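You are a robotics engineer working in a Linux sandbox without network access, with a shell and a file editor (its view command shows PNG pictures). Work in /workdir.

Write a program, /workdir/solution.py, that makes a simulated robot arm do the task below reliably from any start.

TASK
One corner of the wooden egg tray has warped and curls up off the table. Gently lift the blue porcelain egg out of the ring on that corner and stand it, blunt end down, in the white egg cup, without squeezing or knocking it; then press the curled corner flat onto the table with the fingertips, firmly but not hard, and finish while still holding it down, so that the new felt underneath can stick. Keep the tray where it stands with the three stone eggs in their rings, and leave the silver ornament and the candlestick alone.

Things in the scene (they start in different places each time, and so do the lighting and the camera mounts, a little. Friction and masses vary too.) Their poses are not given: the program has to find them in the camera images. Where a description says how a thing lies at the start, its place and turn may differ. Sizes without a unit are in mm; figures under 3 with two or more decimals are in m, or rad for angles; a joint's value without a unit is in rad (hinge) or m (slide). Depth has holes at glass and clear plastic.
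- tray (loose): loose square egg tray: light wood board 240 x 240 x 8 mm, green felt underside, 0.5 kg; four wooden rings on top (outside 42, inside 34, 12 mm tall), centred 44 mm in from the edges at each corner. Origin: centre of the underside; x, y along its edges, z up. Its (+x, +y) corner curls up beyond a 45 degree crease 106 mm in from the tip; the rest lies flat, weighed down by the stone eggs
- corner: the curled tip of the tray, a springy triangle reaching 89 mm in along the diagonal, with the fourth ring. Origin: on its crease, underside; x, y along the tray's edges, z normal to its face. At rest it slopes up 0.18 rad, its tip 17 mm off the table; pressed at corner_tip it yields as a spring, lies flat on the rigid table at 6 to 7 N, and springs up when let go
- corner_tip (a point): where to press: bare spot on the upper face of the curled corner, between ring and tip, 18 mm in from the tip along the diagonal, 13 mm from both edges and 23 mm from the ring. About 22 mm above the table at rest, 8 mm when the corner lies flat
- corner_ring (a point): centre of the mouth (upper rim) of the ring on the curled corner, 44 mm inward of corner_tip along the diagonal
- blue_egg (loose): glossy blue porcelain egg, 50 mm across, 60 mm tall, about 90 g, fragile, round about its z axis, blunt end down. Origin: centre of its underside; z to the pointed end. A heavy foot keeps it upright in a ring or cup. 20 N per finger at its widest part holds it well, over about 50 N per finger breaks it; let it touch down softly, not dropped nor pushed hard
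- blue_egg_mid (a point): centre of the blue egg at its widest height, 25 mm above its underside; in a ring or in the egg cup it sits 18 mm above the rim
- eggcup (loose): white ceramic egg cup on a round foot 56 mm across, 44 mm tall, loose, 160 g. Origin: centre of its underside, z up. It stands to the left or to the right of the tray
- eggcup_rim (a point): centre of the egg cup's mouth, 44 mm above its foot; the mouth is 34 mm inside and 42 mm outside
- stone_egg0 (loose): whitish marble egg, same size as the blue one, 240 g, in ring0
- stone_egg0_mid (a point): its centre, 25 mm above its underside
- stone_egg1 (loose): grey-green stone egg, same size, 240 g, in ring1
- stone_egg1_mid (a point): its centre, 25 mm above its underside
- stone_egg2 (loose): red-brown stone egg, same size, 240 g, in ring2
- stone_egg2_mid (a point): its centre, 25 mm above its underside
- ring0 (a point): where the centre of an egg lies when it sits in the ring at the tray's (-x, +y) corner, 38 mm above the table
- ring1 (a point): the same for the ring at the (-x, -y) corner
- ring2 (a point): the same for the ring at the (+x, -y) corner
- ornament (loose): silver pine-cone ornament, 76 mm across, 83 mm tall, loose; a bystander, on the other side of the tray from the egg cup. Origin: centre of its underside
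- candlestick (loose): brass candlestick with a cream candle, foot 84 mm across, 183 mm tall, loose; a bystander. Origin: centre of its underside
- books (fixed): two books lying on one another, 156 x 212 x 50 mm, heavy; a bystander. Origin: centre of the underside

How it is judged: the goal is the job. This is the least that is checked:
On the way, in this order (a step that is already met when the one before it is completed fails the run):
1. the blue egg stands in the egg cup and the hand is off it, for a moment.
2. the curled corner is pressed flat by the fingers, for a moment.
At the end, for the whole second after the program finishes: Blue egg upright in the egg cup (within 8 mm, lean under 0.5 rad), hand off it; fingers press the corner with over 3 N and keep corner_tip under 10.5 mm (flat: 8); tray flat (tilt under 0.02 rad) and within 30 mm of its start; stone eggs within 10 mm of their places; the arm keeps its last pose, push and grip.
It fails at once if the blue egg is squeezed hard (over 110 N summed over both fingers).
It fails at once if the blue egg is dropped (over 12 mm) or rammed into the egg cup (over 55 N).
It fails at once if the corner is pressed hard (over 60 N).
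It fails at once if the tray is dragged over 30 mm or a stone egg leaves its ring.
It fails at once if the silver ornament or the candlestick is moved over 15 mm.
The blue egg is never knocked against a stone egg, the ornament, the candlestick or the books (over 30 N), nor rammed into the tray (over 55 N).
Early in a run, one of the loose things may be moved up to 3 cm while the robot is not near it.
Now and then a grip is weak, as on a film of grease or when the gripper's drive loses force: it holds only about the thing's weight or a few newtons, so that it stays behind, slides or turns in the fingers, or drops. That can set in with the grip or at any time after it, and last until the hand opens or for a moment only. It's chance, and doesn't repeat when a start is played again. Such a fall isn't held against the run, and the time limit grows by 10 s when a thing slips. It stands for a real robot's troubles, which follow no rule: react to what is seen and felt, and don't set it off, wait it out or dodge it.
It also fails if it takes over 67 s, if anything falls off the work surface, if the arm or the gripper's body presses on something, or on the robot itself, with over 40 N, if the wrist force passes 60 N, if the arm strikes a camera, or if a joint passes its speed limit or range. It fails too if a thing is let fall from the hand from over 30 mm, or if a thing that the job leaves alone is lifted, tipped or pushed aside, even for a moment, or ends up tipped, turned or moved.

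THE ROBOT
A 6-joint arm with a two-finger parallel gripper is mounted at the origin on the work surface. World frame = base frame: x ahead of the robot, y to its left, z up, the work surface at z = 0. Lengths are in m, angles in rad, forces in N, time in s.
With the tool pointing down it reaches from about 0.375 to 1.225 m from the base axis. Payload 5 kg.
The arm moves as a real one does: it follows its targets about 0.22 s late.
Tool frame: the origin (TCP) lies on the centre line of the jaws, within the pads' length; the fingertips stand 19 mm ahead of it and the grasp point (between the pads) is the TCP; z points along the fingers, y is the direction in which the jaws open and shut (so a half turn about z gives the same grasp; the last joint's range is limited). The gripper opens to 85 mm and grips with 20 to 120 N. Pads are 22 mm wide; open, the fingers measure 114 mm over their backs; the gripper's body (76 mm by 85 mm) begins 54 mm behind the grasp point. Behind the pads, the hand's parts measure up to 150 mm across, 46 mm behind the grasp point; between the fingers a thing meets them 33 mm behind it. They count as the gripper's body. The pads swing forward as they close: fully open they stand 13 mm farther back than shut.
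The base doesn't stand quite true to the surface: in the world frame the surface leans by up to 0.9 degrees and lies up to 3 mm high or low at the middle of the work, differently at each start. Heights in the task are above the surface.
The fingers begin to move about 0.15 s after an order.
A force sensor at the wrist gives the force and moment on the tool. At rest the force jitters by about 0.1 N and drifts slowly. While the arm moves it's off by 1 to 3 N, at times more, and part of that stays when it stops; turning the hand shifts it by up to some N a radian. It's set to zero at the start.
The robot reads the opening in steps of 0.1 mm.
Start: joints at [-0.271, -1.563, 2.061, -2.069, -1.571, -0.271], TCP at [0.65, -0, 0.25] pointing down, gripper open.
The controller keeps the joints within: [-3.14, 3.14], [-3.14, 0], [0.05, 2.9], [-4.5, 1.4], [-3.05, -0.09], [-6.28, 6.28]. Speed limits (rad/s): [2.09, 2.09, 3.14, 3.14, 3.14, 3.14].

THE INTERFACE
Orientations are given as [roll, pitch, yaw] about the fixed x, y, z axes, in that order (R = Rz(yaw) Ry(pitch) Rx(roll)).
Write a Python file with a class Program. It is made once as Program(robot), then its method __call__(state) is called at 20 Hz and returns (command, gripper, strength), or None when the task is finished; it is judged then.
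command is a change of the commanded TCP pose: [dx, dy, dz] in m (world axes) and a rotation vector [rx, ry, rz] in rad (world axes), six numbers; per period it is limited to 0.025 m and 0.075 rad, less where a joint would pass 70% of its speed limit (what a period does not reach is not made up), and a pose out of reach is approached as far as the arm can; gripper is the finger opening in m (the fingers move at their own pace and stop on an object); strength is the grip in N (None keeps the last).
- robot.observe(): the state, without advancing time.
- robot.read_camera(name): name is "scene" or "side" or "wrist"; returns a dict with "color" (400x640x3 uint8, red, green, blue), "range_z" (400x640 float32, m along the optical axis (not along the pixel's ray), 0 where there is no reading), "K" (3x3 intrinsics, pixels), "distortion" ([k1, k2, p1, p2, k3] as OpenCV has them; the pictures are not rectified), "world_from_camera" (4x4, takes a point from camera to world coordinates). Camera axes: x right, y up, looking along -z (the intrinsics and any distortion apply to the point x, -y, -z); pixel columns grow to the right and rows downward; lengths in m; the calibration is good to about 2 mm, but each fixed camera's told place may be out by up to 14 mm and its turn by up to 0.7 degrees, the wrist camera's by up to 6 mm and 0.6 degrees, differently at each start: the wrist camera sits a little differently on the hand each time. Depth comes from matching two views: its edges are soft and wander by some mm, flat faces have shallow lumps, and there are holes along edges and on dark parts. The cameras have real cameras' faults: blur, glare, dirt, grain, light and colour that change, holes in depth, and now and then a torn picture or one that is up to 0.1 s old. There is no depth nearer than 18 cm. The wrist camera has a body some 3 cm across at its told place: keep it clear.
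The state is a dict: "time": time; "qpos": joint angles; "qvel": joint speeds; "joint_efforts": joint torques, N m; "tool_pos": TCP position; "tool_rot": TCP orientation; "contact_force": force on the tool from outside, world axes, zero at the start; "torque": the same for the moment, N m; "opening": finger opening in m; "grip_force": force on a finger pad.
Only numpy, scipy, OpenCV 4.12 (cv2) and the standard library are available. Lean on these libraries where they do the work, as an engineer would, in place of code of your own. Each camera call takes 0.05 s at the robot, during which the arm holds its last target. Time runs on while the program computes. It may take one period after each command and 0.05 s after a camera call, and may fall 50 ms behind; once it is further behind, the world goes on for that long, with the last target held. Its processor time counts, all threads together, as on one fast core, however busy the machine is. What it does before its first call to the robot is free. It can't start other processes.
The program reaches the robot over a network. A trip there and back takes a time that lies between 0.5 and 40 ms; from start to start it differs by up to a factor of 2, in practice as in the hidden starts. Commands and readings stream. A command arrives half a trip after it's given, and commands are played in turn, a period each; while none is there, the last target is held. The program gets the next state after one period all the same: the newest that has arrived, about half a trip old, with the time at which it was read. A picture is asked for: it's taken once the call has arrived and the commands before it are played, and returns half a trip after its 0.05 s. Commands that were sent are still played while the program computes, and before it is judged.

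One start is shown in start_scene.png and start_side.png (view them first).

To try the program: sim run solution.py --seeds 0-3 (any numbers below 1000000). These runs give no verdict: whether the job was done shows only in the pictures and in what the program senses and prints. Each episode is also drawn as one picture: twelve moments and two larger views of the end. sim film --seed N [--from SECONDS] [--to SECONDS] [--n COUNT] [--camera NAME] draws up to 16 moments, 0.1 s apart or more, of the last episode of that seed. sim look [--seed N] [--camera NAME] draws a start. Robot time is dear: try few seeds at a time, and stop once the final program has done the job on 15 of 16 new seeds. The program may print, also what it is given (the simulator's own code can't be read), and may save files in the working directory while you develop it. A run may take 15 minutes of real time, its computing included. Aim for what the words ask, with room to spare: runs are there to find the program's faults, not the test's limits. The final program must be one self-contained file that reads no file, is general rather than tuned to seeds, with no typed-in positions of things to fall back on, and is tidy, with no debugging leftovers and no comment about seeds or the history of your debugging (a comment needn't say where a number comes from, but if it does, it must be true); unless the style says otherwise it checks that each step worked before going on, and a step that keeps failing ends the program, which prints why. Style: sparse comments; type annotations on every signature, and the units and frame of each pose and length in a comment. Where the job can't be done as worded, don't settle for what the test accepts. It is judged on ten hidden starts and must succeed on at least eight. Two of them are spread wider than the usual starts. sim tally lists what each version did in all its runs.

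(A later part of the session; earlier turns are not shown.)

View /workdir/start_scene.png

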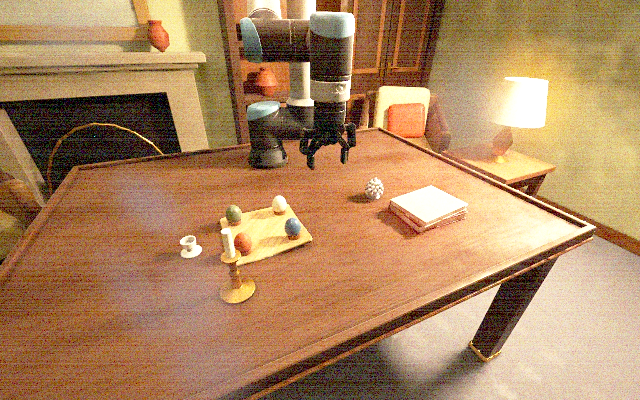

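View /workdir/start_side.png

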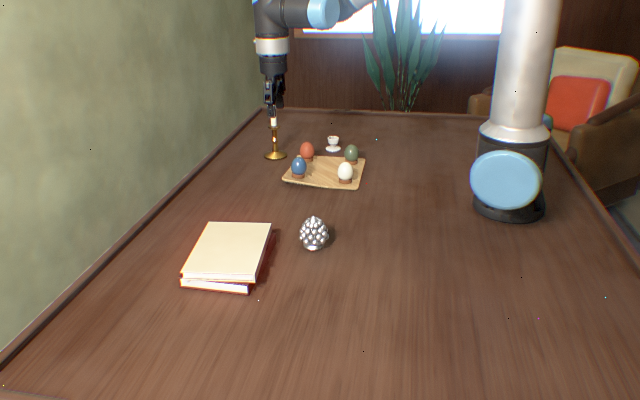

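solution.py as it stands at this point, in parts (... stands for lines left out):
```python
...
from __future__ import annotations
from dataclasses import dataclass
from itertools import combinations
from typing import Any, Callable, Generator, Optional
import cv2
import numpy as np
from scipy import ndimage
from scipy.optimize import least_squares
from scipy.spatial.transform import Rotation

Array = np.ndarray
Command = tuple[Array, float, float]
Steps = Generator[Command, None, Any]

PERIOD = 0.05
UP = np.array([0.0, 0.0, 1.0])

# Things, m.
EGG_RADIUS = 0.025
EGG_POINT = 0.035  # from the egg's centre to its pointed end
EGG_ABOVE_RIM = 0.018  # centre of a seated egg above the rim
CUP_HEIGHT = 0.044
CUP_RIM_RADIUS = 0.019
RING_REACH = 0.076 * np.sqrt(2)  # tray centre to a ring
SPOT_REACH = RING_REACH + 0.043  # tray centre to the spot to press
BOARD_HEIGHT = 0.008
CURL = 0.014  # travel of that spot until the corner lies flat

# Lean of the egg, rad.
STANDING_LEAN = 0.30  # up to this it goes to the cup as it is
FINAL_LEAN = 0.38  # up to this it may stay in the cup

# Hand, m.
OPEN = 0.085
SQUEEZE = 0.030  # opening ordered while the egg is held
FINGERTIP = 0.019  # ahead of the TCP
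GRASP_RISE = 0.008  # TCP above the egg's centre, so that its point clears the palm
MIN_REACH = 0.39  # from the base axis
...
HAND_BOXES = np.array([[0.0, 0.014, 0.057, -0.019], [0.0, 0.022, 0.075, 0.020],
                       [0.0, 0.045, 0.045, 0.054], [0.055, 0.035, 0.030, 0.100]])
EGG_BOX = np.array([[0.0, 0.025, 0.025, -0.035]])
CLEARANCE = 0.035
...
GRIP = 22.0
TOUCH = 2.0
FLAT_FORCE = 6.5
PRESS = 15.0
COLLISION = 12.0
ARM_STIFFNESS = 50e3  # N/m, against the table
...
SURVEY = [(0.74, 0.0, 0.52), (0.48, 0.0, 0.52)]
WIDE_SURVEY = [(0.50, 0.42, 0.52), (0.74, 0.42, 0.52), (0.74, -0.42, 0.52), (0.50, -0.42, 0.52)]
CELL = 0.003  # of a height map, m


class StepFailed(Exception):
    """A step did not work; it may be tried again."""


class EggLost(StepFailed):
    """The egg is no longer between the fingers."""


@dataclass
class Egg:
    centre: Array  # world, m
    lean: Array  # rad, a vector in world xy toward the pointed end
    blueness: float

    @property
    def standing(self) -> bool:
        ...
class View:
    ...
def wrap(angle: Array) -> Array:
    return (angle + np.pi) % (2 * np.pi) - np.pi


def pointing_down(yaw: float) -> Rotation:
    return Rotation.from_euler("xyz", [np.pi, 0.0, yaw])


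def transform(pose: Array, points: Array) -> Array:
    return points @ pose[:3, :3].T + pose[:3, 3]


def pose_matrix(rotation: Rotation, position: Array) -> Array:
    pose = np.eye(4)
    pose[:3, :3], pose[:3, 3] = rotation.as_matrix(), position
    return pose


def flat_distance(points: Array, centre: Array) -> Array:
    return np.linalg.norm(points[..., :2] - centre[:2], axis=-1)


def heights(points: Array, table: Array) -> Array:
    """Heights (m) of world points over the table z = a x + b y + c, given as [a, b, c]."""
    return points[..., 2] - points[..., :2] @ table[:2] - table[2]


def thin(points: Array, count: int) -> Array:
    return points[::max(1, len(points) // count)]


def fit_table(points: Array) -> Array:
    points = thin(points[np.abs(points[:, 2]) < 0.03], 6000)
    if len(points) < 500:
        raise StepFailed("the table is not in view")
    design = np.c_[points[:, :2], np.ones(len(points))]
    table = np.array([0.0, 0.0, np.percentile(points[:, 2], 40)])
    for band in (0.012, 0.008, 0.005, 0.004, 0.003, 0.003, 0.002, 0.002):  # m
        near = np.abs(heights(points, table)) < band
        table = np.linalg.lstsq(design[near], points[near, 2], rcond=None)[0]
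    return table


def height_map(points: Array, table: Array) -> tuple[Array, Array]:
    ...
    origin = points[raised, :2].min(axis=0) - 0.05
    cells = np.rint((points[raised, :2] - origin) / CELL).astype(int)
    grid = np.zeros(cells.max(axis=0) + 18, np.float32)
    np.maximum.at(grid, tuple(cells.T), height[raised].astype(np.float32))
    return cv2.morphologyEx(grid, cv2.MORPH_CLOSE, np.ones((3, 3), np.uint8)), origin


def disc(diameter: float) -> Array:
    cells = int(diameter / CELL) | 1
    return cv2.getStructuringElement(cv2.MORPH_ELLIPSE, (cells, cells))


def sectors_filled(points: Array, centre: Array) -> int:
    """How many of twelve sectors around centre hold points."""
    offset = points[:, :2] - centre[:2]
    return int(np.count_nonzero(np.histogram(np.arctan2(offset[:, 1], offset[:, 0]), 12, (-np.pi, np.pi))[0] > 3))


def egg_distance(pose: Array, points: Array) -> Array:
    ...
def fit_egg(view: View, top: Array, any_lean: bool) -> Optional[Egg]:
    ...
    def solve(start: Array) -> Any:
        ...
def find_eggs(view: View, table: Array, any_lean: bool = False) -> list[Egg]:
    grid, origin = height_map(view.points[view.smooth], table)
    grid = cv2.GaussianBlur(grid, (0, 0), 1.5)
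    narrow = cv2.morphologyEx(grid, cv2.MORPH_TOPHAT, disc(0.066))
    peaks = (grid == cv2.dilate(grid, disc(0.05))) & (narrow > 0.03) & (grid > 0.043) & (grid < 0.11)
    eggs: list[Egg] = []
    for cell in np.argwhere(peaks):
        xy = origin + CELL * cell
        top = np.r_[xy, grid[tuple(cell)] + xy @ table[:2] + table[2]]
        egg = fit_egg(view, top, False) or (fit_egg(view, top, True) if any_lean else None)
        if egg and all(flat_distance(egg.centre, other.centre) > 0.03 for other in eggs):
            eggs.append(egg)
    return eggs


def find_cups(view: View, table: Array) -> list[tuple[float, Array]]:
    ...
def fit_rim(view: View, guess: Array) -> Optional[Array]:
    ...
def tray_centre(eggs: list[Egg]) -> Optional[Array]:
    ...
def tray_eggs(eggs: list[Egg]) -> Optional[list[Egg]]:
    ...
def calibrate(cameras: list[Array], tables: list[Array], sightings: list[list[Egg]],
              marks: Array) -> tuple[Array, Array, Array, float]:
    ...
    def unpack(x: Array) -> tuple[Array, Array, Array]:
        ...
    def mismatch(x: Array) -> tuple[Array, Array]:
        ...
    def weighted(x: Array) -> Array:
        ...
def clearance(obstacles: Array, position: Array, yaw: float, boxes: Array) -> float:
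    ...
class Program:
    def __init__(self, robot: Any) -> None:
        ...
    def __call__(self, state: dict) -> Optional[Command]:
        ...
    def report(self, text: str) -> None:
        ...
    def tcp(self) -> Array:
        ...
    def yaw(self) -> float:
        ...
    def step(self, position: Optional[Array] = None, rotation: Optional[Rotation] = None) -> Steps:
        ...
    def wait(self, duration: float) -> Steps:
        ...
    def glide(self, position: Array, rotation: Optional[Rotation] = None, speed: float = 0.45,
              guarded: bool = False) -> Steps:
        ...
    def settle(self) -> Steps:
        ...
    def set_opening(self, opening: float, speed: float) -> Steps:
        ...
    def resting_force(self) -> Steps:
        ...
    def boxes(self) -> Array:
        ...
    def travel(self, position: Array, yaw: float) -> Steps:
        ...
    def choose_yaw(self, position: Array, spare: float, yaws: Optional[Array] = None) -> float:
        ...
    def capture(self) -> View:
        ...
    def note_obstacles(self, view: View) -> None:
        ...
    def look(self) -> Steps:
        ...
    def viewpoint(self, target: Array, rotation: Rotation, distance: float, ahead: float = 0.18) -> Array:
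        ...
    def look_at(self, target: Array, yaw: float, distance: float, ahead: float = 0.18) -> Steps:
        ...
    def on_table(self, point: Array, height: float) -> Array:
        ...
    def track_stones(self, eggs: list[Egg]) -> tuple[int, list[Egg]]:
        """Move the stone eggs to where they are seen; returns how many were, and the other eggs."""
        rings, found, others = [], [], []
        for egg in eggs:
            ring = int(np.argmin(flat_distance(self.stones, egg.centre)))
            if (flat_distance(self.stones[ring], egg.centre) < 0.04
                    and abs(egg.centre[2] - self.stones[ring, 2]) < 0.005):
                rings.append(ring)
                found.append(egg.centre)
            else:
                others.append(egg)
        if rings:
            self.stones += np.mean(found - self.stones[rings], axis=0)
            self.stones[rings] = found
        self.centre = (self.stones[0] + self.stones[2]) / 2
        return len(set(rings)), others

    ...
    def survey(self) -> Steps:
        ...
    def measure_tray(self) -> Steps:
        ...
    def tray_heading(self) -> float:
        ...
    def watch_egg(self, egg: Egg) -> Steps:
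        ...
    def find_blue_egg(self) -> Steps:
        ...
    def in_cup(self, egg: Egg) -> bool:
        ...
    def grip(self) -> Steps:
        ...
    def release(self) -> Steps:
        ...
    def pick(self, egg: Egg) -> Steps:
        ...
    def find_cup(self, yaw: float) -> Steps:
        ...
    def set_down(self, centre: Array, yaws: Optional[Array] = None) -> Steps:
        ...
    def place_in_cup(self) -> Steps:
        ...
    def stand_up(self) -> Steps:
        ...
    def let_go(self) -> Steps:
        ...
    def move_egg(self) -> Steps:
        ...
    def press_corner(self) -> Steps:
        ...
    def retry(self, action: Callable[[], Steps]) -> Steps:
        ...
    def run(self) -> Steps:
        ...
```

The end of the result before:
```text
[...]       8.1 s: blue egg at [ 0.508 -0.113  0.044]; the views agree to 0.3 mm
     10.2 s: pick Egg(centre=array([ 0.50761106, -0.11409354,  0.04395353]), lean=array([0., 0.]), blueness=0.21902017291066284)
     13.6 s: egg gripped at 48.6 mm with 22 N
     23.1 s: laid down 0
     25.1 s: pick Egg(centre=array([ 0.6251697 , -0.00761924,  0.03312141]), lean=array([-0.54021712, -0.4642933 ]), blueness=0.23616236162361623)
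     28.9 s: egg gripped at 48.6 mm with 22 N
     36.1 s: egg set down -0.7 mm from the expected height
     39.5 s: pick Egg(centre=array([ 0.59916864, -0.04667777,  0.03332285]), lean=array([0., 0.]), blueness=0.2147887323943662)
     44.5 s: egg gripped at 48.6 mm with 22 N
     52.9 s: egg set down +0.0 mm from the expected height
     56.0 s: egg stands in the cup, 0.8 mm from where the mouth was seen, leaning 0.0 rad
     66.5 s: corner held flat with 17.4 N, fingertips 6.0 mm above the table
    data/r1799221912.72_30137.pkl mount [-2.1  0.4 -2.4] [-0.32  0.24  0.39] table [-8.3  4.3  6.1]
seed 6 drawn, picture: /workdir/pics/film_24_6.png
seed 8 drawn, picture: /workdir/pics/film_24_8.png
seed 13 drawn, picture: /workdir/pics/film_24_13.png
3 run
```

```bash
cd /workdir; python3 - <<'E'
s=open('solution.py').read()
a=s.index("            if (flat_distance(self.stones[ring]"); b=s.index("        if rings:")
s=s[:a]+'''            if flat_distance(self.stones[ring], egg.centre) > 0.04:
                others.append(egg)
            elif abs(egg.centre[2] - self.stones[ring, 2]) < 0.005:
                rings.append(ring)
                found.append(egg.centre)
'''+s[b:]
open('solution.py','w').write(s)
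E
sed -n '255,$p' solution.py; awk 'length>120' solution.py
```

```text

def tray_eggs(eggs: list[Egg]) -> Optional[list[Egg]]:
    """The four eggs that stand on the tray's square of rings."""
    square = RING_REACH * np.array([np.sqrt(2)] * 4 + [2.0] * 2)  # sides and diagonals, m
    for four in combinations(eggs, 4):
        gaps = sorted(flat_distance(a.centre, b.centre) for a, b in combinations(four, 2))
        if np.abs(gaps - square).max() < 0.015:
            return list(four)
    return None


def calibrate(cameras: list[Array], tables: list[Array], sightings: list[list[Egg]],
              marks: Array) -> tuple[Array, Array, Array, float]:
    """Find the camera's mounting error that makes several views of eggs and table agree.

    Returns the told camera frame from the true one (4x4, m), the table, the eggs' centres
    (world, m) and the mismatch that is left (m).
    """
    patches, seen = [], []
    for camera, table, eggs in zip(cameras, tables, sightings):
        to_camera = np.linalg.inv(camera)
        xy = marks[:, :2].mean(axis=0) + 0.15 * np.array([[1, 1], [1, -1], [-1, 1], [-1, -1]])
        patches.append(transform(to_camera, np.c_[xy, xy @ table[:2] + table[2]]))
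        pairs = [(int(np.argmin(flat_distance(marks, egg.centre))), egg.centre) for egg in eggs]
        seen.append([(i, transform(to_camera, c)) for i, c in pairs if flat_distance(marks[i], c) < 0.05])

    def unpack(x: Array) -> tuple[Array, Array, Array]:
        return pose_matrix(Rotation.from_rotvec(x[:3]), x[3:6]), x[6:9], x[9:].reshape(-1, 3)

    def mismatch(x: Array) -> tuple[Array, Array]:
        mount, table, centres = unpack(x)
        poses = [camera @ mount for camera in cameras]
        return (np.array([transform(pose, c) - centres[i] for pose, pairs in zip(poses, seen) for i, c in pairs]),
                np.concatenate([heights(transform(pose, patch), table) for pose, patch in zip(poses, patches)]))

    def weighted(x: Array) -> Array:
        eggs, table = mismatch(x)
        return np.r_[eggs.ravel() / 0.0005, table / 0.0002, x[:3] / 0.007, x[3:6] / 0.004]

    best = least_squares(weighted, np.r_[np.zeros(6), tables[0], marks.ravel()], method="lm").x
    return *unpack(best), float(np.sqrt((mismatch(best)[0] ** 2).sum(axis=1).mean()))


def clearance(obstacles: Array, position: Array, yaw: float, boxes: Array) -> float:
    """Distance (m) from the obstacle points to the hand pointing down with its TCP at position."""
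    local = (obstacles - position) @ Rotation.from_euler("z", yaw).as_matrix()
    dx = np.abs(local[:, :1] - boxes[:, 0]) - boxes[:, 1]
    dy = np.abs(local[:, 1:2]) - boxes[:, 2]
    dz = boxes[:, 3] - local[:, 2:]
    return float(np.sqrt(sum(np.maximum(d, 0.0) ** 2 for d in (dx, dy, dz)).min(initial=1.0)))


class Program:
    def __init__(self, robot: Any) -> None:
        self.robot = robot
        self.state = robot.observe()
        self.position = np.array(self.state["tool_pos"])  # commanded TCP, world, m
        self.rotation = Rotation.from_euler("xyz", self.state["tool_rot"])  # commanded, world
        self.opening = OPEN  # commanded, m
        self.holding = False
        self.grip_width = 2 * EGG_RADIUS  # opening when the egg was gripped, m
        self.rays: Optional[Array] = None  # per pixel, camera frame, at 1 m depth
        self.mount = np.eye(4)  # told camera frame from the true one, m
        self.tool_from_camera = np.eye(4)  # m
        self.table = np.zeros(3)
        self.obstacles = np.empty((0, 3))  # world, m
        self.stones = np.empty((0, 3))  # centres in ring order, world, m
        self.centre = np.zeros(3)  # of the tray, world, m
        self.cup = np.zeros(3)  # centre of the mouth, world, m
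        self.egg_hint = np.zeros(3)  # where the blue egg was last known to be, world, m
        self.steps = self.run()

    def __call__(self, state: dict) -> Optional[Command]:
        self.state = state
        return next(self.steps, None)

    def report(self, text: str) -> None:
        print(f"{self.state['time']:5.1f} s: {text}")

    # Motion

    @property
    def tcp(self) -> Array:
        return np.array(self.state["tool_pos"])  # measured, world, m

    @property
    def yaw(self) -> float:
        return float(self.rotation.as_euler("xyz")[2])

    def step(self, position: Optional[Array] = None, rotation: Optional[Rotation] = None) -> Steps:
        """Command a TCP pose (world, m) for one period."""
        position = self.position if position is None else position
        rotation = self.rotation if rotation is None else rotation
        change = np.r_[position - self.position, (rotation * self.rotation.inv()).as_rotvec()]
        self.position, self.rotation = position, rotation
        yield change, self.opening, GRIP
        if self.holding:
            if self.state["opening"] < SQUEEZE + 0.008:
                self.holding = False
                raise EggLost("the egg slipped out of the fingers")
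            self.egg_hint = self.tcp

    def wait(self, duration: float) -> Steps:
        for _ in range(round(duration / PERIOD)):
            yield from self.step()

    def glide(self, position: Array, rotation: Optional[Rotation] = None, speed: float = 0.45,
              guarded: bool = False) -> Steps:
        """Command a smooth straight move to a TCP pose (world, m), at most at speed (m/s)."""
        start, start_rotation = self.position, self.rotation
        turn = ((start_rotation if rotation is None else rotation) * start_rotation.inv()).as_rotvec()
        length, angle = np.linalg.norm(position - start), np.linalg.norm(turn)
        duration = max(1.5 * length / speed, 1.5 * angle / 1.3, np.sqrt(6 * length / (3 * speed)), np.sqrt(angle))
        force = np.array(self.state["contact_force"])
        for u in np.linspace(0, 1, int(duration / PERIOD) + 2)[1:]:
            share = u * u * (3 - 2 * u)
            yield from self.step(start + share * (position - start), Rotation.from_rotvec(share * turn) * start_rotation)
            if guarded and np.linalg.norm(self.state["contact_force"] - force) > COLLISION:
                yield from self.step(self.tcp + 0.005 * UP)
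                raise StepFailed("the hand met something on its way down")

    def settle(self) -> Steps:
        """Wait until the arm rests at the commanded pose, making up what it has fallen short."""
        for _ in range(3):
            yield from self.wait(0.3)
            for _ in range(20):
                if np.abs(self.state["qvel"]).max() < 0.012:
                    break
                yield from self.step()
            reached = Rotation.from_euler("xyz", self.state["tool_rot"])
            if np.linalg.norm(self.tcp - self.position) < 0.002 and (reached * self.rotation.inv()).magnitude() < 0.01:
                return
            goal = self.position, self.rotation
            self.position, self.rotation = self.tcp, reached
            yield from self.glide(*goal, speed=0.15)
        raise StepFailed("the arm does not reach its target")

    def set_opening(self, opening: float, speed: float) -> Steps:
        """Ramp the ordered opening (m) at speed (m/s)."""
        count = int(abs(opening - self.opening) / (speed * PERIOD)) + 2
        for self.opening in np.linspace(self.opening, opening, count)[1:]:
            yield from self.step()

    def resting_force(self) -> Steps:
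        samples = []
        for _ in range(4):
            yield from self.step()
            samples.append(self.state["contact_force"][2])
        return float(np.mean(samples))

    def boxes(self) -> Array:
        return np.r_[HAND_BOXES, EGG_BOX] if self.holding else HAND_BOXES

    def travel(self, position: Array, yaw: float) -> Steps:
        """Take the hand, pointing down, to position (world, m), rising over what is in the way."""
        start, start_yaw, boxes = self.position, self.yaw, self.boxes()
        turn = yaw - start_yaw
        shares = np.linspace(0, 1, int(np.linalg.norm(position - start) / 0.02 + abs(turn) / 0.25) + 2)
        lowest = min(start[2], position[2])
        level = lowest  # world z of the crossing, m
        while level < 0.27 and any(
                clearance(self.obstacles, np.r_[(start + s * (position - start))[:2], level],
                          start_yaw + s * turn, boxes) < CLEARANCE for s in shares):
            level += 0.015
        speed = 0.25 if self.holding else 0.45
        if level > start[2]:
            yield from self.glide(np.r_[start[:2], level], speed=speed)
        above = np.r_[position[:2], max(level, position[2])]
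        if abs(turn) > 3.0:
            yield from self.glide((self.position + above) / 2, pointing_down(start_yaw + turn / 2), speed)
        yield from self.glide(above, pointing_down(yaw), speed)
        if level > position[2]:
            yield from self.glide(position, speed=speed)

    def choose_yaw(self, position: Array, spare: float, yaws: Optional[Array] = None) -> float:
        """A yaw that keeps the hand at position (world, m) clear of all beyond spare (m) of it."""
        distance = flat_distance(self.obstacles, position)
        others = self.obstacles[(distance > spare) & (distance < 0.2)]
        yaws = np.linspace(-3.0, 3.0, 31) if yaws is None else yaws
        scores = [min(clearance(others, position, yaw, HAND_BOXES), 0.05)
                  - 0.004 * abs(yaw - self.yaw) - 0.002 * abs(yaw) for yaw in yaws]
        return float(yaws[np.argmax(scores)])

    # Seeing

    def capture(self) -> View:
        picture = self.robot.read_camera("wrist")
        self.state = self.robot.observe()
        depth = picture["range_z"]
        if self.rays is None:
            pixels = np.indices(depth.shape)[::-1].reshape(2, -1).T.astype(np.float32)
            xy = cv2.undistortPoints(pixels[:, None], picture["K"], picture["distortion"])[:, 0]
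            self.rays = np.c_[xy[:, 0], -xy[:, 1], -np.ones(len(xy))]
        camera = picture["world_from_camera"] @ self.mount
        tool = pose_matrix(Rotation.from_euler("xyz", self.state["tool_rot"]), self.tcp)
        self.tool_from_camera = np.linalg.inv(tool) @ camera
        relief = cv2.morphologyEx(cv2.medianBlur(depth, 3), cv2.MORPH_GRADIENT, np.ones((3, 3), np.uint8))
        valid = np.flatnonzero((depth > 0) & (depth < 1.0))
        points = transform(camera, self.rays[valid] * depth.ravel()[valid, None])
        smooth = (relief < 0.018 * depth).ravel()[valid]
        return View(camera, points, picture["color"].reshape(-1, 3)[valid], smooth, depth, picture["K"])

    def note_obstacles(self, view: View) -> None:
        """Forget the obstacle points that the view sees through, and add those that it shows."""
        optical = transform(np.linalg.inv(view.camera), self.obstacles) * [1, -1, -1]
        pixels = optical @ view.intrinsics.T / np.maximum(optical[:, 2:], 0.01)
        nearest = cv2.erode(cv2.medianBlur(view.depth, 3), np.ones((7, 7), np.uint8))
        behind = ndimage.map_coordinates(nearest, [pixels[:, 1], pixels[:, 0]], order=0)
        self.obstacles = self.obstacles[behind < np.abs(optical[:, 2]) + 0.012]
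        points = view.points[view.smooth]
        height = heights(points, self.table)
        points = points[(height > 0.018) & (height < 0.2) & (flat_distance(points, np.zeros(2)) > 0.2)]
        if self.holding:
            points = points[np.linalg.norm(points - self.tcp, axis=1) > 0.06]
        voxel = 0.008  # m
        cells = np.rint(np.r_[points, self.obstacles, self.obstacles] / voxel).astype(np.int64)
        _, first, counts = np.unique(cells @ [1 << 24, 1 << 12, 1], return_index=True, return_counts=True)
        self.obstacles = voxel * cells[first[counts >= 2]]

    def look(self) -> Steps:
        yield from self.settle()
        view = self.capture()
        self.note_obstacles(view)
        return view

    def viewpoint(self, target: Array, rotation: Rotation, distance: float, ahead: float = 0.18) -> Array:
        """TCP position (world, m) that shows target at distance (m), ahead (rad) of the optical axis."""
        in_camera = distance * np.array([0.0, np.sin(ahead), -np.cos(ahead)])
        position = target - rotation.apply(transform(self.tool_from_camera, in_camera))
        position[:2] *= max(1.0, MIN_REACH / np.linalg.norm(position[:2]))
        return position

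    def look_at(self, target: Array, yaw: float, distance: float, ahead: float = 0.18) -> Steps:
        position = self.viewpoint(target, pointing_down(yaw), distance, ahead)
        while position[2] < 0.27 and clearance(self.obstacles, position, yaw, self.boxes()) < CLEARANCE:
            position = position + 0.015 * UP
        yield from self.travel(position, yaw)
        return (yield from self.look())

    def on_table(self, point: Array, height: float) -> Array:
        return np.r_[point[:2], point[:2] @ self.table[:2] + self.table[2] + height]  # world, m

    def track_stones(self, eggs: list[Egg]) -> tuple[int, list[Egg]]:
        """Move the stone eggs to where they are seen; returns how many were, and the other eggs."""
        rings, found, others = [], [], []
        for egg in eggs:
            ring = int(np.argmin(flat_distance(self.stones, egg.centre)))
            if flat_distance(self.stones[ring], egg.centre) > 0.04:
                others.append(egg)
            elif abs(egg.centre[2] - self.stones[ring, 2]) < 0.005:
                rings.append(ring)
                found.append(egg.centre)
        if rings:
            self.stones += np.mean(found - self.stones[rings], axis=0)
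            self.stones[rings] = found
        self.centre = (self.stones[0] + self.stones[2]) / 2
        return len(set(rings)), others

    # The job

    def survey(self) -> Steps:
        """Find the tray and the cup roughly."""
        eggs: list[Egg] = []
        cups: list[tuple[float, Array]] = []
        for count, position in enumerate(SURVEY + WIDE_SURVEY, 1):
            yield from self.glide(np.array(position), pointing_down(0.0), speed=0.55)
            yield from self.settle()
            view = self.capture()
            self.table = fit_table(view.points)
            self.note_obstacles(view)
            seen = find_eggs(view, self.table)
            eggs = seen + [old for old in eggs if all(flat_distance(old.centre, new.centre) > 0.05 for new in seen)]
            cups += find_cups(view, self.table)
            centre = tray_centre(eggs)
            if count < len(SURVEY) or centre is None:
                continue
            beside = [cup for cup in cups if 0.15 < flat_distance(cup[1], centre) < 0.7]
            if beside:
                self.centre, self.cup = centre, max(beside, key=lambda cup: cup[0])[1]
                self.report(f"tray near {centre[:2].round(3)}, cup near {self.cup[:2].round(3)}")
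                return
        raise StepFailed("the tray or the egg cup is not to be seen")

    def measure_tray(self) -> Steps:
        """Calibrate the wrist camera on three slanted views of the tray, and tell the eggs apart."""
        cameras, tables, sightings = [], [], []
        slants = [((0.35, 0.0, 0.0), -0.8), ((0.0, 0.3, 0.0), 0.0), ((-0.35, 0.0, 0.0), 0.8)]  # world tilt, yaw
        for tilt, yaw in slants[::-1] if self.yaw > 0.1 else slants:
            rotation = Rotation.from_rotvec(tilt) * pointing_down(yaw)
            yield from self.glide(self.viewpoint(self.centre, rotation, 0.46), rotation)
            view = yield from self.look()
            cameras.append(view.camera @ np.linalg.inv(self.mount))
            tables.append(fit_table(view.points))
            sightings.append(find_eggs(view, tables[-1]))
            if (seen := tray_centre(sightings[-1])) is not None:
                self.centre = seen
        four = next(filter(None, map(tray_eggs, sightings[::-1])), None)
        if four is None or min(map(len, sightings)) < 2:
            raise StepFailed("the four eggs are not all to be seen")
        mount, table, centres, error = calibrate(cameras, tables, sightings, np.array([egg.centre for egg in four]))
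        if error > 0.0011:
            raise StepFailed(f"the views of the tray disagree by {1e3 * error:.1f} mm")
        self.mount, self.table = mount, table
        # The blue egg also stands highest, which holds when glare washes out the colours.
        blue = np.argmax(heights(centres, table) / 0.005 + np.array([egg.blueness for egg in four]) / 0.2)
        around = (centres - centres.mean(axis=0)) @ [1, 1j, 0]
        order = np.argsort(np.angle(around / around[blue]) % (2 * np.pi))
        self.egg_hint, self.stones = centres[blue], centres[[i for i in order if i != blue]]
        self.cup = self.on_table(self.cup, CUP_HEIGHT)
        self.report(f"blue egg at {self.egg_hint.round(3)}; the views agree to {1e3 * error:.1f} mm")

    def tray_heading(self) -> float:
        """World heading (rad) of the tray's diagonal toward the curled tip."""
        stones = (self.stones - self.stones.mean(axis=0)) @ [1, 1j, 0]
        return float(np.angle(np.vdot([1j, -1, -1j], stones)))

    def watch_egg(self, egg: Egg) -> Steps:
        """Measure the egg again and again until it lies still; None if it leaves the view."""
        track = [egg.centre]  # world, m
        for _ in range(30):
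            yield from self.wait(0.1)
            view = self.capture()
            egg = fit_egg(view, track[-1] + 0.031 * UP, True)
            if egg is None:
                _, others = self.track_stones(find_eggs(view, self.table, True))
                if not others:
                    return None
                egg = max(others, key=lambda other: other.blueness)
            track.append(egg.centre)
            if len(track) >= 3 and np.ptp(track[-3:], axis=0).max() < 0.001:
                return Egg(np.mean(track[-3:], axis=0), egg.lean, egg.blueness)
        return None

    def find_blue_egg(self) -> Steps:
        """Look for the blue egg ever farther from where it was last, and measure it from close by."""
        hint = self.on_table(self.egg_hint, 0.045)
        yaw = self.choose_yaw(self.egg_hint + GRASP_RISE * UP, 0.04)
        places = [(hint, 0.27), (hint, 0.55)]
        places += [(hint + shift, 0.65) for shift in np.array([[0.25, 0, 0], [-0.15, 0.3, 0], [-0.15, -0.3, 0]])]
        for target, distance in places:
            view = yield from self.look_at(target, yaw if distance < 0.6 else 0.0, distance)
            _, others = self.track_stones(find_eggs(view, self.table, True))
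            if not others:
                continue
            egg = max(others, key=lambda other: other.blueness)
            self.egg_hint = egg.centre
            if distance > 0.3 or flat_distance(egg.centre, target) > 0.06:
                yield from self.look_at(egg.centre, self.choose_yaw(egg.centre + GRASP_RISE * UP, 0.04), 0.27)
            egg = yield from self.watch_egg(egg)
            if egg:
                return egg
        raise StepFailed("the blue egg is not to be seen at rest")

    def in_cup(self, egg: Egg) -> bool:
        seated = abs(heights(egg.centre, self.table) - CUP_HEIGHT - EGG_ABOVE_RIM) < 0.004
        return bool(seated and flat_distance(egg.centre, self.cup) < 0.05)

    def grip(self) -> Steps:
        for _ in range(3):
            yield from self.set_opening(2 * EGG_RADIUS + 0.008, 0.1)
            yield from self.set_opening(2 * EGG_RADIUS - 0.006, 0.02)
            yield from self.set_opening(SQUEEZE, 0.1)
            yield from self.wait(0.2)
            width, force = self.state["opening"], self.state["grip_force"]
            if abs(width - 2 * EGG_RADIUS) > 0.006:
                raise StepFailed(f"the fingers closed to {1e3 * width:.1f} mm, not on the egg")
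            if force > GRIP / 2:
                self.holding, self.grip_width = True, width
                self.report(f"egg gripped at {1e3 * width:.1f} mm with {force:.0f} N")
                return
            self.report(f"the grip is only {force:.0f} N, gripping again")
            yield from self.release()
        raise StepFailed("the grip stays weak")

    def release(self) -> Steps:
        self.holding = False
        self.opening = min(self.state["opening"], OPEN)
        if self.state["grip_force"] > 1.0:
            yield from self.set_opening(self.opening + 0.007, 0.03)
        yield from self.set_opening(OPEN, 0.12)
        yield from self.wait(0.25)

    def pick(self, egg: Egg) -> Steps:
        grasp = egg.centre + GRASP_RISE * UP  # TCP, world, m
        self.obstacles = self.obstacles[flat_distance(self.obstacles, egg.centre) > 0.04]
        yaws = None
        if not egg.standing:
            yaws = wrap(np.arctan2(egg.lean[1], egg.lean[0]) + np.add.outer([0, np.pi], [-0.3, 0, 0.3]).ravel())
        yield from self.travel(grasp + 0.075 * UP, self.choose_yaw(grasp, 0.04, yaws))
        yield from self.glide(grasp, speed=0.12, guarded=True)
        yield from self.settle()
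        yield from self.grip()
        yield from self.glide(grasp + 0.015 * UP, speed=0.04)
        yield from self.glide(self.on_table(grasp, 0.145), speed=0.15)

    def find_cup(self, yaw: float) -> Steps:
        for distance in (0.23, 0.26, 0.5, 0.23):
            view = yield from self.look_at(self.cup, yaw, distance, ahead=0.24)
            cups = [cup for cup in find_cups(view, self.table) if flat_distance(cup[1], self.cup) < distance / 2]
            if cups:
                self.cup = max(cups, key=lambda cup: cup[0])[1]
            rim = fit_rim(view, self.cup) if distance < 0.3 else None
            if rim is not None:
                self.cup = rim
                return
        raise StepFailed("the mouth of the egg cup is not to be seen")

    def set_down(self, centre: Array, yaws: Optional[Array] = None) -> Steps:
        """Lower the egg by feel until its centre rests at about centre (world, m), and let go."""
        seat = centre + GRASP_RISE * UP  # TCP, world, m
        yield from self.travel(seat + 0.06 * UP, self.choose_yaw(seat, 0.04, yaws))
        # A narrower grip means that the egg has slid down and hangs by its upper half.
        narrowing = min(self.state["opening"] / (self.grip_width - 0.0002), 1.0)
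        margin = 0.010 + 1.2 * EGG_POINT * np.sqrt(1 - narrowing ** 2)  # m
        yield from self.glide(seat + margin * UP, speed=0.08, guarded=True)
        yield from self.settle()
        rest = yield from self.resting_force()
        # A weak grip lets the egg slide up unfelt, so the way down is bounded too.
        while (gap := self.tcp[2] - seat[2]) > -0.004:
            if self.state["contact_force"][2] - rest > (TOUCH if gap < 0.004 else 2 * TOUCH):
                break
            yield from self.step(self.position - 0.006 * PERIOD * UP)
        self.report(f"egg set down {1e3 * gap:+.1f} mm from the expected height")
        yield from self.step(np.r_[self.position[:2], self.tcp[2]])
        yield from self.wait(0.2)
        yield from self.let_go()
        self.egg_hint = centre

    def place_in_cup(self) -> Steps:
        yield from self.find_cup(self.choose_yaw(self.cup + (EGG_ABOVE_RIM + GRASP_RISE) * UP, 0.04))
        yield from self.set_down(self.cup + EGG_ABOVE_RIM * UP)

    def stand_up(self) -> Steps:
        """Lay a leaning egg on the middle of the tray, where it can roll upright between the rings."""
        yaws = wrap(self.tray_heading() + np.pi / 4 + np.arange(4) * np.pi / 2)
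        yield from self.set_down(self.on_table(self.centre, BOARD_HEIGHT + EGG_RADIUS), yaws)

    def let_go(self) -> Steps:
        yield from self.release()
        yield from self.glide(self.on_table(self.position, max(0.14, self.position[2])), speed=0.2)

    def move_egg(self) -> Steps:
        for tries_left in range(5, -1, -1):
            try:
                if not self.holding:
                    egg = yield from self.find_blue_egg()
                    if self.in_cup(egg) and np.linalg.norm(egg.lean) < FINAL_LEAN:
                        self.report(f"egg stands in the cup, {1e3 * flat_distance(egg.centre, self.cup):.1f} mm "
                                    f"from where the mouth was seen, leaning {np.linalg.norm(egg.lean):.1f} rad")
                        return
                    if not tries_left:
                        break
                    yield from self.pick(egg)
                yield from self.place_in_cup() if egg.standing else self.stand_up()
            except StepFailed as failure:
                self.report(str(failure))
                if not self.holding:
                    yield from self.let_go()
        raise StepFailed("the blue egg could not be stood in the cup")

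    def press_corner(self) -> Steps:
        view = yield from self.look_at(self.centre, float(np.clip(self.yaw, -1.0, 1.0)), 0.48)
        count, _ = self.track_stones(find_eggs(view, self.table))
        if count < 2:
            raise StepFailed("the stone eggs are not to be seen")
        heading = self.tray_heading()
        spot = self.centre + SPOT_REACH * np.array([np.cos(heading), np.sin(heading), 0.0])  # world, m
        flat = self.on_table(spot, BOARD_HEIGHT + FINGERTIP)  # TCP when the corner lies flat, world, m
        yaws = wrap(heading + np.arange(4) * np.pi / 2)
        self.opening = 0.0
        yield from self.travel(flat + 0.11 * UP, self.choose_yaw(flat, 0.07, yaws))
        yield from self.glide(flat + (CURL + 0.007) * UP, speed=0.12, guarded=True)
        yield from self.settle()
        rest = yield from self.resting_force()
        force = 0.0
        while force < FLAT_FORCE + 2.0:
            gap = self.tcp[2] - flat[2]  # m
            if gap < -0.005:
                raise StepFailed("the fingers missed the corner")
            # The spring's force also tells how near the rigid table is.
            left = min(gap, (FLAT_FORCE - force) / FLAT_FORCE * CURL)  # m
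            speed = np.interp(left, [0.0025, 0.012], [0.0015, 0.012])  # m/s
            yield from self.step(self.position - speed * PERIOD * UP)
            force = self.state["contact_force"][2] - rest
        for _ in range(8):
            yield from self.wait(0.35)
            force = (yield from self.resting_force()) - rest
            if abs(force - PRESS) < 2.5:
                break
            yield from self.step(self.position - (PRESS - force) / ARM_STIFFNESS * UP)
        else:
            raise StepFailed("the force on the corner does not settle")
        height = self.tcp[2] - flat[2] + BOARD_HEIGHT  # of the fingertips, m
        if abs(height - BOARD_HEIGHT) > 0.005:
            raise StepFailed(f"the fingertips stopped {1e3 * height:.1f} mm above the table")
        self.report(f"corner held flat with {force:.1f} N, fingertips {1e3 * height:.1f} mm above the table")

    def retry(self, action: Callable[[], Steps]) -> Steps:
        for tries_left in (2, 1, 0):
            try:
                return (yield from action())
            except StepFailed as failure:
                yield from self.glide(np.r_[self.position[:2], max(self.position[2], 0.14)], speed=0.15)
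                if not tries_left:
                    raise
                self.report(str(failure))

    def run(self) -> Steps:
        try:
            yield from self.retry(self.survey)
            yield from self.retry(self.measure_tray)
            yield from self.move_egg()
            yield from self.retry(self.press_corner)
        except StepFailed as failure:
            self.report(f"giving up: {failure}")
            yield from self.step(start + share * (position - start), Rotation.from_rotvec(share * turn) * start_rotation)
```

```bash
cd /workdir; python3 - <<'E'
s=open('solution.py').read()
def rep(a,b):
    global s
    assert s.count(a)==1,a
    s=s.replace(a,b)
rep('''class EggLost(StepFailed):
    """The egg is no longer between the fingers."""


''','')
rep("raise EggLost(","raise StepFailed(")
rep("(grid < 0.11)","(grid < 0.125)")
rep("CURL = 0.014","CANDLE_HEIGHT = 0.183\nCURL = 0.014")
rep("CANDLE_HEIGHT = 0.183\nCURL = 0.014  # travel of that spot until the corner lies flat\n","CURL = 0.014  # travel of the pressed spot until the corner lies flat\nCANDLE_HEIGHT = 0.183\n")
rep('''        voxel = 0.008  # m
''','''        # Only the candlestick is this tall, and its top may be out of view.
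        tall = points[heights(points, self.table) > 0.12]
        points = np.r_[points, tall + np.outer(CANDLE_HEIGHT - heights(tall, self.table), UP)]
        voxel = 0.008  # m
''')
rep('''            yield from self.step(start + share * (position - start), Rotation.from_rotvec(share * turn) * start_rotation)
''','''            yield from self.step(start + share * (position - start),
                                 Rotation.from_rotvec(share * turn) * start_rotation)
''')
rep('''        lowest = min(start[2], position[2])
        level = lowest  # world z''','''        level = min(start[2], position[2])  # world z''')
rep('''ahead: float = 0.18) -> Steps:
''','''ahead: float = 0.18) -> Steps:
        """View target (world, m) with the hand pointing down, from distance (m) or from clear above that."""
''')
rep('''        return np.r_[point[:2], point[:2] @ self.table[:2] + self.table[2] + height]  # world, m
''','''        """The point (world, m) moved up or down to a height (m) above the table."""
        return np.r_[point[:2], point[:2] @ self.table[:2] + self.table[2] + height]
''')
rep('''def transform(pose: Array, points: Array) -> Array:
''','''def transform(pose: Array, points: Array) -> Array:
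    """Points (m) taken from the pose's own frame to its parent frame."""
''')
rep('''def pose_matrix(rotation: Rotation, position: Array) -> Array:
''','''def pose_matrix(rotation: Rotation, position: Array) -> Array:
    """4x4 pose in the frame that rotation and position (m) are given in."""
''')
rep('''def flat_distance(points: Array, centre: Array) -> Array:
''','''def flat_distance(points: Array, centre: Array) -> Array:
    """Distance in world xy, m."""
''')
rep('''def fit_table(points: Array) -> Array:
''','''def fit_table(points: Array) -> Array:
    """The table's plane, as heights() takes it, from world points (m)."""
''')
rep('''def disc(diameter: float) -> Array:
''','''def disc(diameter: float) -> Array:
    """Height map kernel of a diameter in m."""
''')
rep('"""How many of twelve sectors around centre hold points."""','"""How many of twelve sectors around centre (world, m) hold points."""')
rep("        self.table = np.zeros(3)\n","        self.table = np.zeros(3)  # plane as heights() takes it, world, m\n")
rep("self.tool_from_camera = np.eye(4)  # m","self.tool_from_camera = np.eye(4)  # camera pose in the tool frame, m")
rep("        hint = self.on_table(self.egg_hint, 0.045)\n","        hint = self.on_table(self.egg_hint, 0.045)  # world, m\n")
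rep("places = [(hint, 0.27), (hint, 0.55)]","places = [(hint, 0.27), (hint, 0.55)]  # target (world, m) and viewing distance (m)")
rep("for distance in (0.23, 0.26, 0.5, 0.23):","for distance in (0.23, 0.26, 0.5, 0.23):  # of the camera, m")
rep("  # world tilt, yaw\n","  # world tilt, yaw; rad\n")
rep('''        if not egg.standing:
            yaws =''','''        if not egg.standing:  # close the jaws across its round section
            yaws =''')
rep("yield from self.place_in_cup() if egg.standing else self.stand_up()","yield from (self.place_in_cup() if egg.standing else self.stand_up())")
rep("Command = tuple[Array, float, float]\n","Command = tuple[Array, float, float]  # TCP pose change (world; m, rad), opening (m), grip (N)\n")
rep("PERIOD = 0.05\n","PERIOD = 0.05  # s\n")
open('solution.py','w').write(s)
E
awk 'length>120' solution.py; sim run solution.py --seeds 100-107
```

```text
seed 100: ran (41.04 s, 0.31 s of it while the program computed)
  peaks (forces smoothed over 0.04 s; joint_speed as a share of its limit): {'wrist_N': 18.79, 'joint_speed': 0.36}
  printed:
      3.2 s: tray near [0.536 0.095], cup near [ 0.444 -0.392]
      8.0 s: blue egg at [0.575 0.19  0.043]; the views agree to 0.4 mm
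     13.3 s: egg gripped at 48.6 mm with 23 N
     24.6 s: egg set down +0.2 mm from the expected height
     27.8 s: egg stands in the cup, 0.9 mm from where the mouth was seen, leaning 0.0 rad
     39.7 s: corner held flat with 16.2 N, fingertips 5.9 mm above the table
seed 101: ran (37.53 s, 0.12 s of it while the program computed)
  peaks (forces smoothed over 0.04 s; joint_speed as a share of its limit): {'wrist_N': 18.89, 'joint_speed': 0.33}
  printed:
      3.2 s: tray near [ 0.535 -0.12 ], cup near [0.394 0.214]
      7.9 s: blue egg at [ 0.626 -0.064  0.044]; the views agree to 0.4 mm
     13.1 s: egg gripped at 48.6 mm with 23 N
     21.9 s: egg set down -0.2 mm from the expected height
     25.1 s: egg stands in the cup, 0.3 mm from where the mouth was seen, leaning 0.0 rad
     36.2 s: corner held flat with 16.5 N, fingertips 6.7 mm above the table
seed 102: ran (35.18 s, 0.3 s of it while the program computed)
  peaks (forces smoothed over 0.04 s; joint_speed as a share of its limit): {'wrist_N': 18.68, 'joint_speed': 0.37}
  printed:
      3.2 s: tray near [ 0.561 -0.093], cup near [ 0.451 -0.29 ]
      8.1 s: blue egg at [ 0.521 -0.185  0.039]; the views agree to 0.4 mm
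     13.6 s: egg gripped at 48.6 mm with 23 N
     21.4 s: egg set down +0.5 mm from the expected height
     24.6 s: egg stands in the cup, 0.6 mm from where the mouth was seen, leaning 0.0 rad
     33.9 s: corner held flat with 17.4 N, fingertips 8.1 mm above the table
seed 103: ran (37.44 s, 0.38 s of it while the program computed)
  peaks (forces smoothed over 0.04 s; joint_speed as a share of its limit): {'wrist_N': 21.63, 'joint_speed': 0.39}
  printed:
      3.2 s: tray near [ 0.544 -0.052], cup near [0.395 0.198]
      8.0 s: blue egg at [ 0.501 -0.139  0.041]; the views agree to 0.4 mm
     13.5 s: egg gripped at 48.6 mm with 23 N
     22.2 s: egg set down -0.7 mm from the expected height
     25.4 s: egg stands in the cup, 0.4 mm from where the mouth was seen, leaning 0.0 rad
     36.1 s: corner held flat with 15.6 N, fingertips 6.8 mm above the table
seed 104: ran (38.89 s, 0.72 s of it while the program computed)
  peaks (forces smoothed over 0.04 s; joint_speed as a share of its limit): {'wrist_N': 19.46, 'joint_speed': 0.36}
  printed:
      3.1 s: tray near [0.617 0.039], cup near [0.51  0.422]
      8.1 s: blue egg at [ 0.537 -0.026  0.043]; the views agree to 0.3 mm
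     13.8 s: egg gripped at 48.6 mm with 22 N
     23.0 s: egg set down -0.1 mm from the expected height
     26.2 s: egg stands in the cup, 0.5 mm from where the mouth was seen, leaning 0.0 rad
     37.6 s: corner held flat with 15.2 N, fingertips 6.1 mm above the table
seed 105: ran (38.62 s, 0.05 s of it while the program computed)
  peaks (forces smoothed over 0.04 s; joint_speed as a share of its limit): {'wrist_N': 18.86, 'joint_speed': 0.45}
  printed:
      3.1 s: tray near [ 0.487 -0.09 ], cup near [0.426 0.44 ]
      7.8 s: blue egg at [ 0.546 -0.166  0.046]; the views agree to 0.4 mm
     13.2 s: egg gripped at 48.6 mm with 23 N
     23.3 s: egg set down -0.1 mm from the expected height
     26.5 s: egg stands in the cup, 0.6 mm from where the mouth was seen, leaning 0.0 rad
     37.3 s: corner held flat with 16.3 N, fingertips 7.7 mm above the table
seed 106: ran (37.79 s, 0.56 s of it while the program computed)
  peaks (forces smoothed over 0.04 s; joint_speed as a share of its limit): {'wrist_N': 19.13, 'joint_speed': 0.45}
  printed:
      3.2 s: tray near [ 0.59  -0.142], cup near [0.572 0.229]
      8.2 s: blue egg at [ 0.486 -0.14   0.04 ]; the views agree to 0.4 mm
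     13.6 s: egg gripped at 48.6 mm with 22 N
     22.7 s: egg set down +2.5 mm from the expected height
     25.9 s: egg stands in the cup, 0.4 mm from where the mouth was seen, leaning 0.0 rad
     36.5 s: corner held flat with 14.8 N, fingertips 7.4 mm above the table
seed 107: ran (37.43 s, 0.57 s of it while the program computed)
  peaks (forces smoothed over 0.04 s; joint_speed as a share of its limit): {'wrist_N': 17.36, 'joint_speed': 0.41}
  printed:
      3.2 s: tray near [ 0.531 -0.073], cup near [0.381 0.399]
      8.1 s: blue egg at [ 0.605 -0.003  0.043]; the views agree to 0.4 mm
     13.4 s: egg gripped at 48.6 mm with 23 N
     22.5 s: egg set down -0.7 mm from the expected height
     25.8 s: egg stands in the cup, 0.3 mm from where the mouth was seen, leaning 0.0 rad
     36.1 s: corner held flat with 16.8 N, fingertips 7.2 mm above the table
seed 100 drawn, picture: /workdir/pics/film_32_100.png
seed 101 drawn, picture: /workdir/pics/film_32_101.png
seed 102 drawn, picture: /workdir/pics/film_32_102.png
seed 103 drawn, picture: /workdir/pics/film_32_103.png
seed 104 drawn, picture: /workdir/pics/film_32_104.png
seed 105 drawn, picture: /workdir/pics/film_32_105.png
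seed 106 drawn, picture: /workdir/pics/film_32_106.png
seed 107 drawn, picture: /workdir/pics/film_32_107.png
8 run
```

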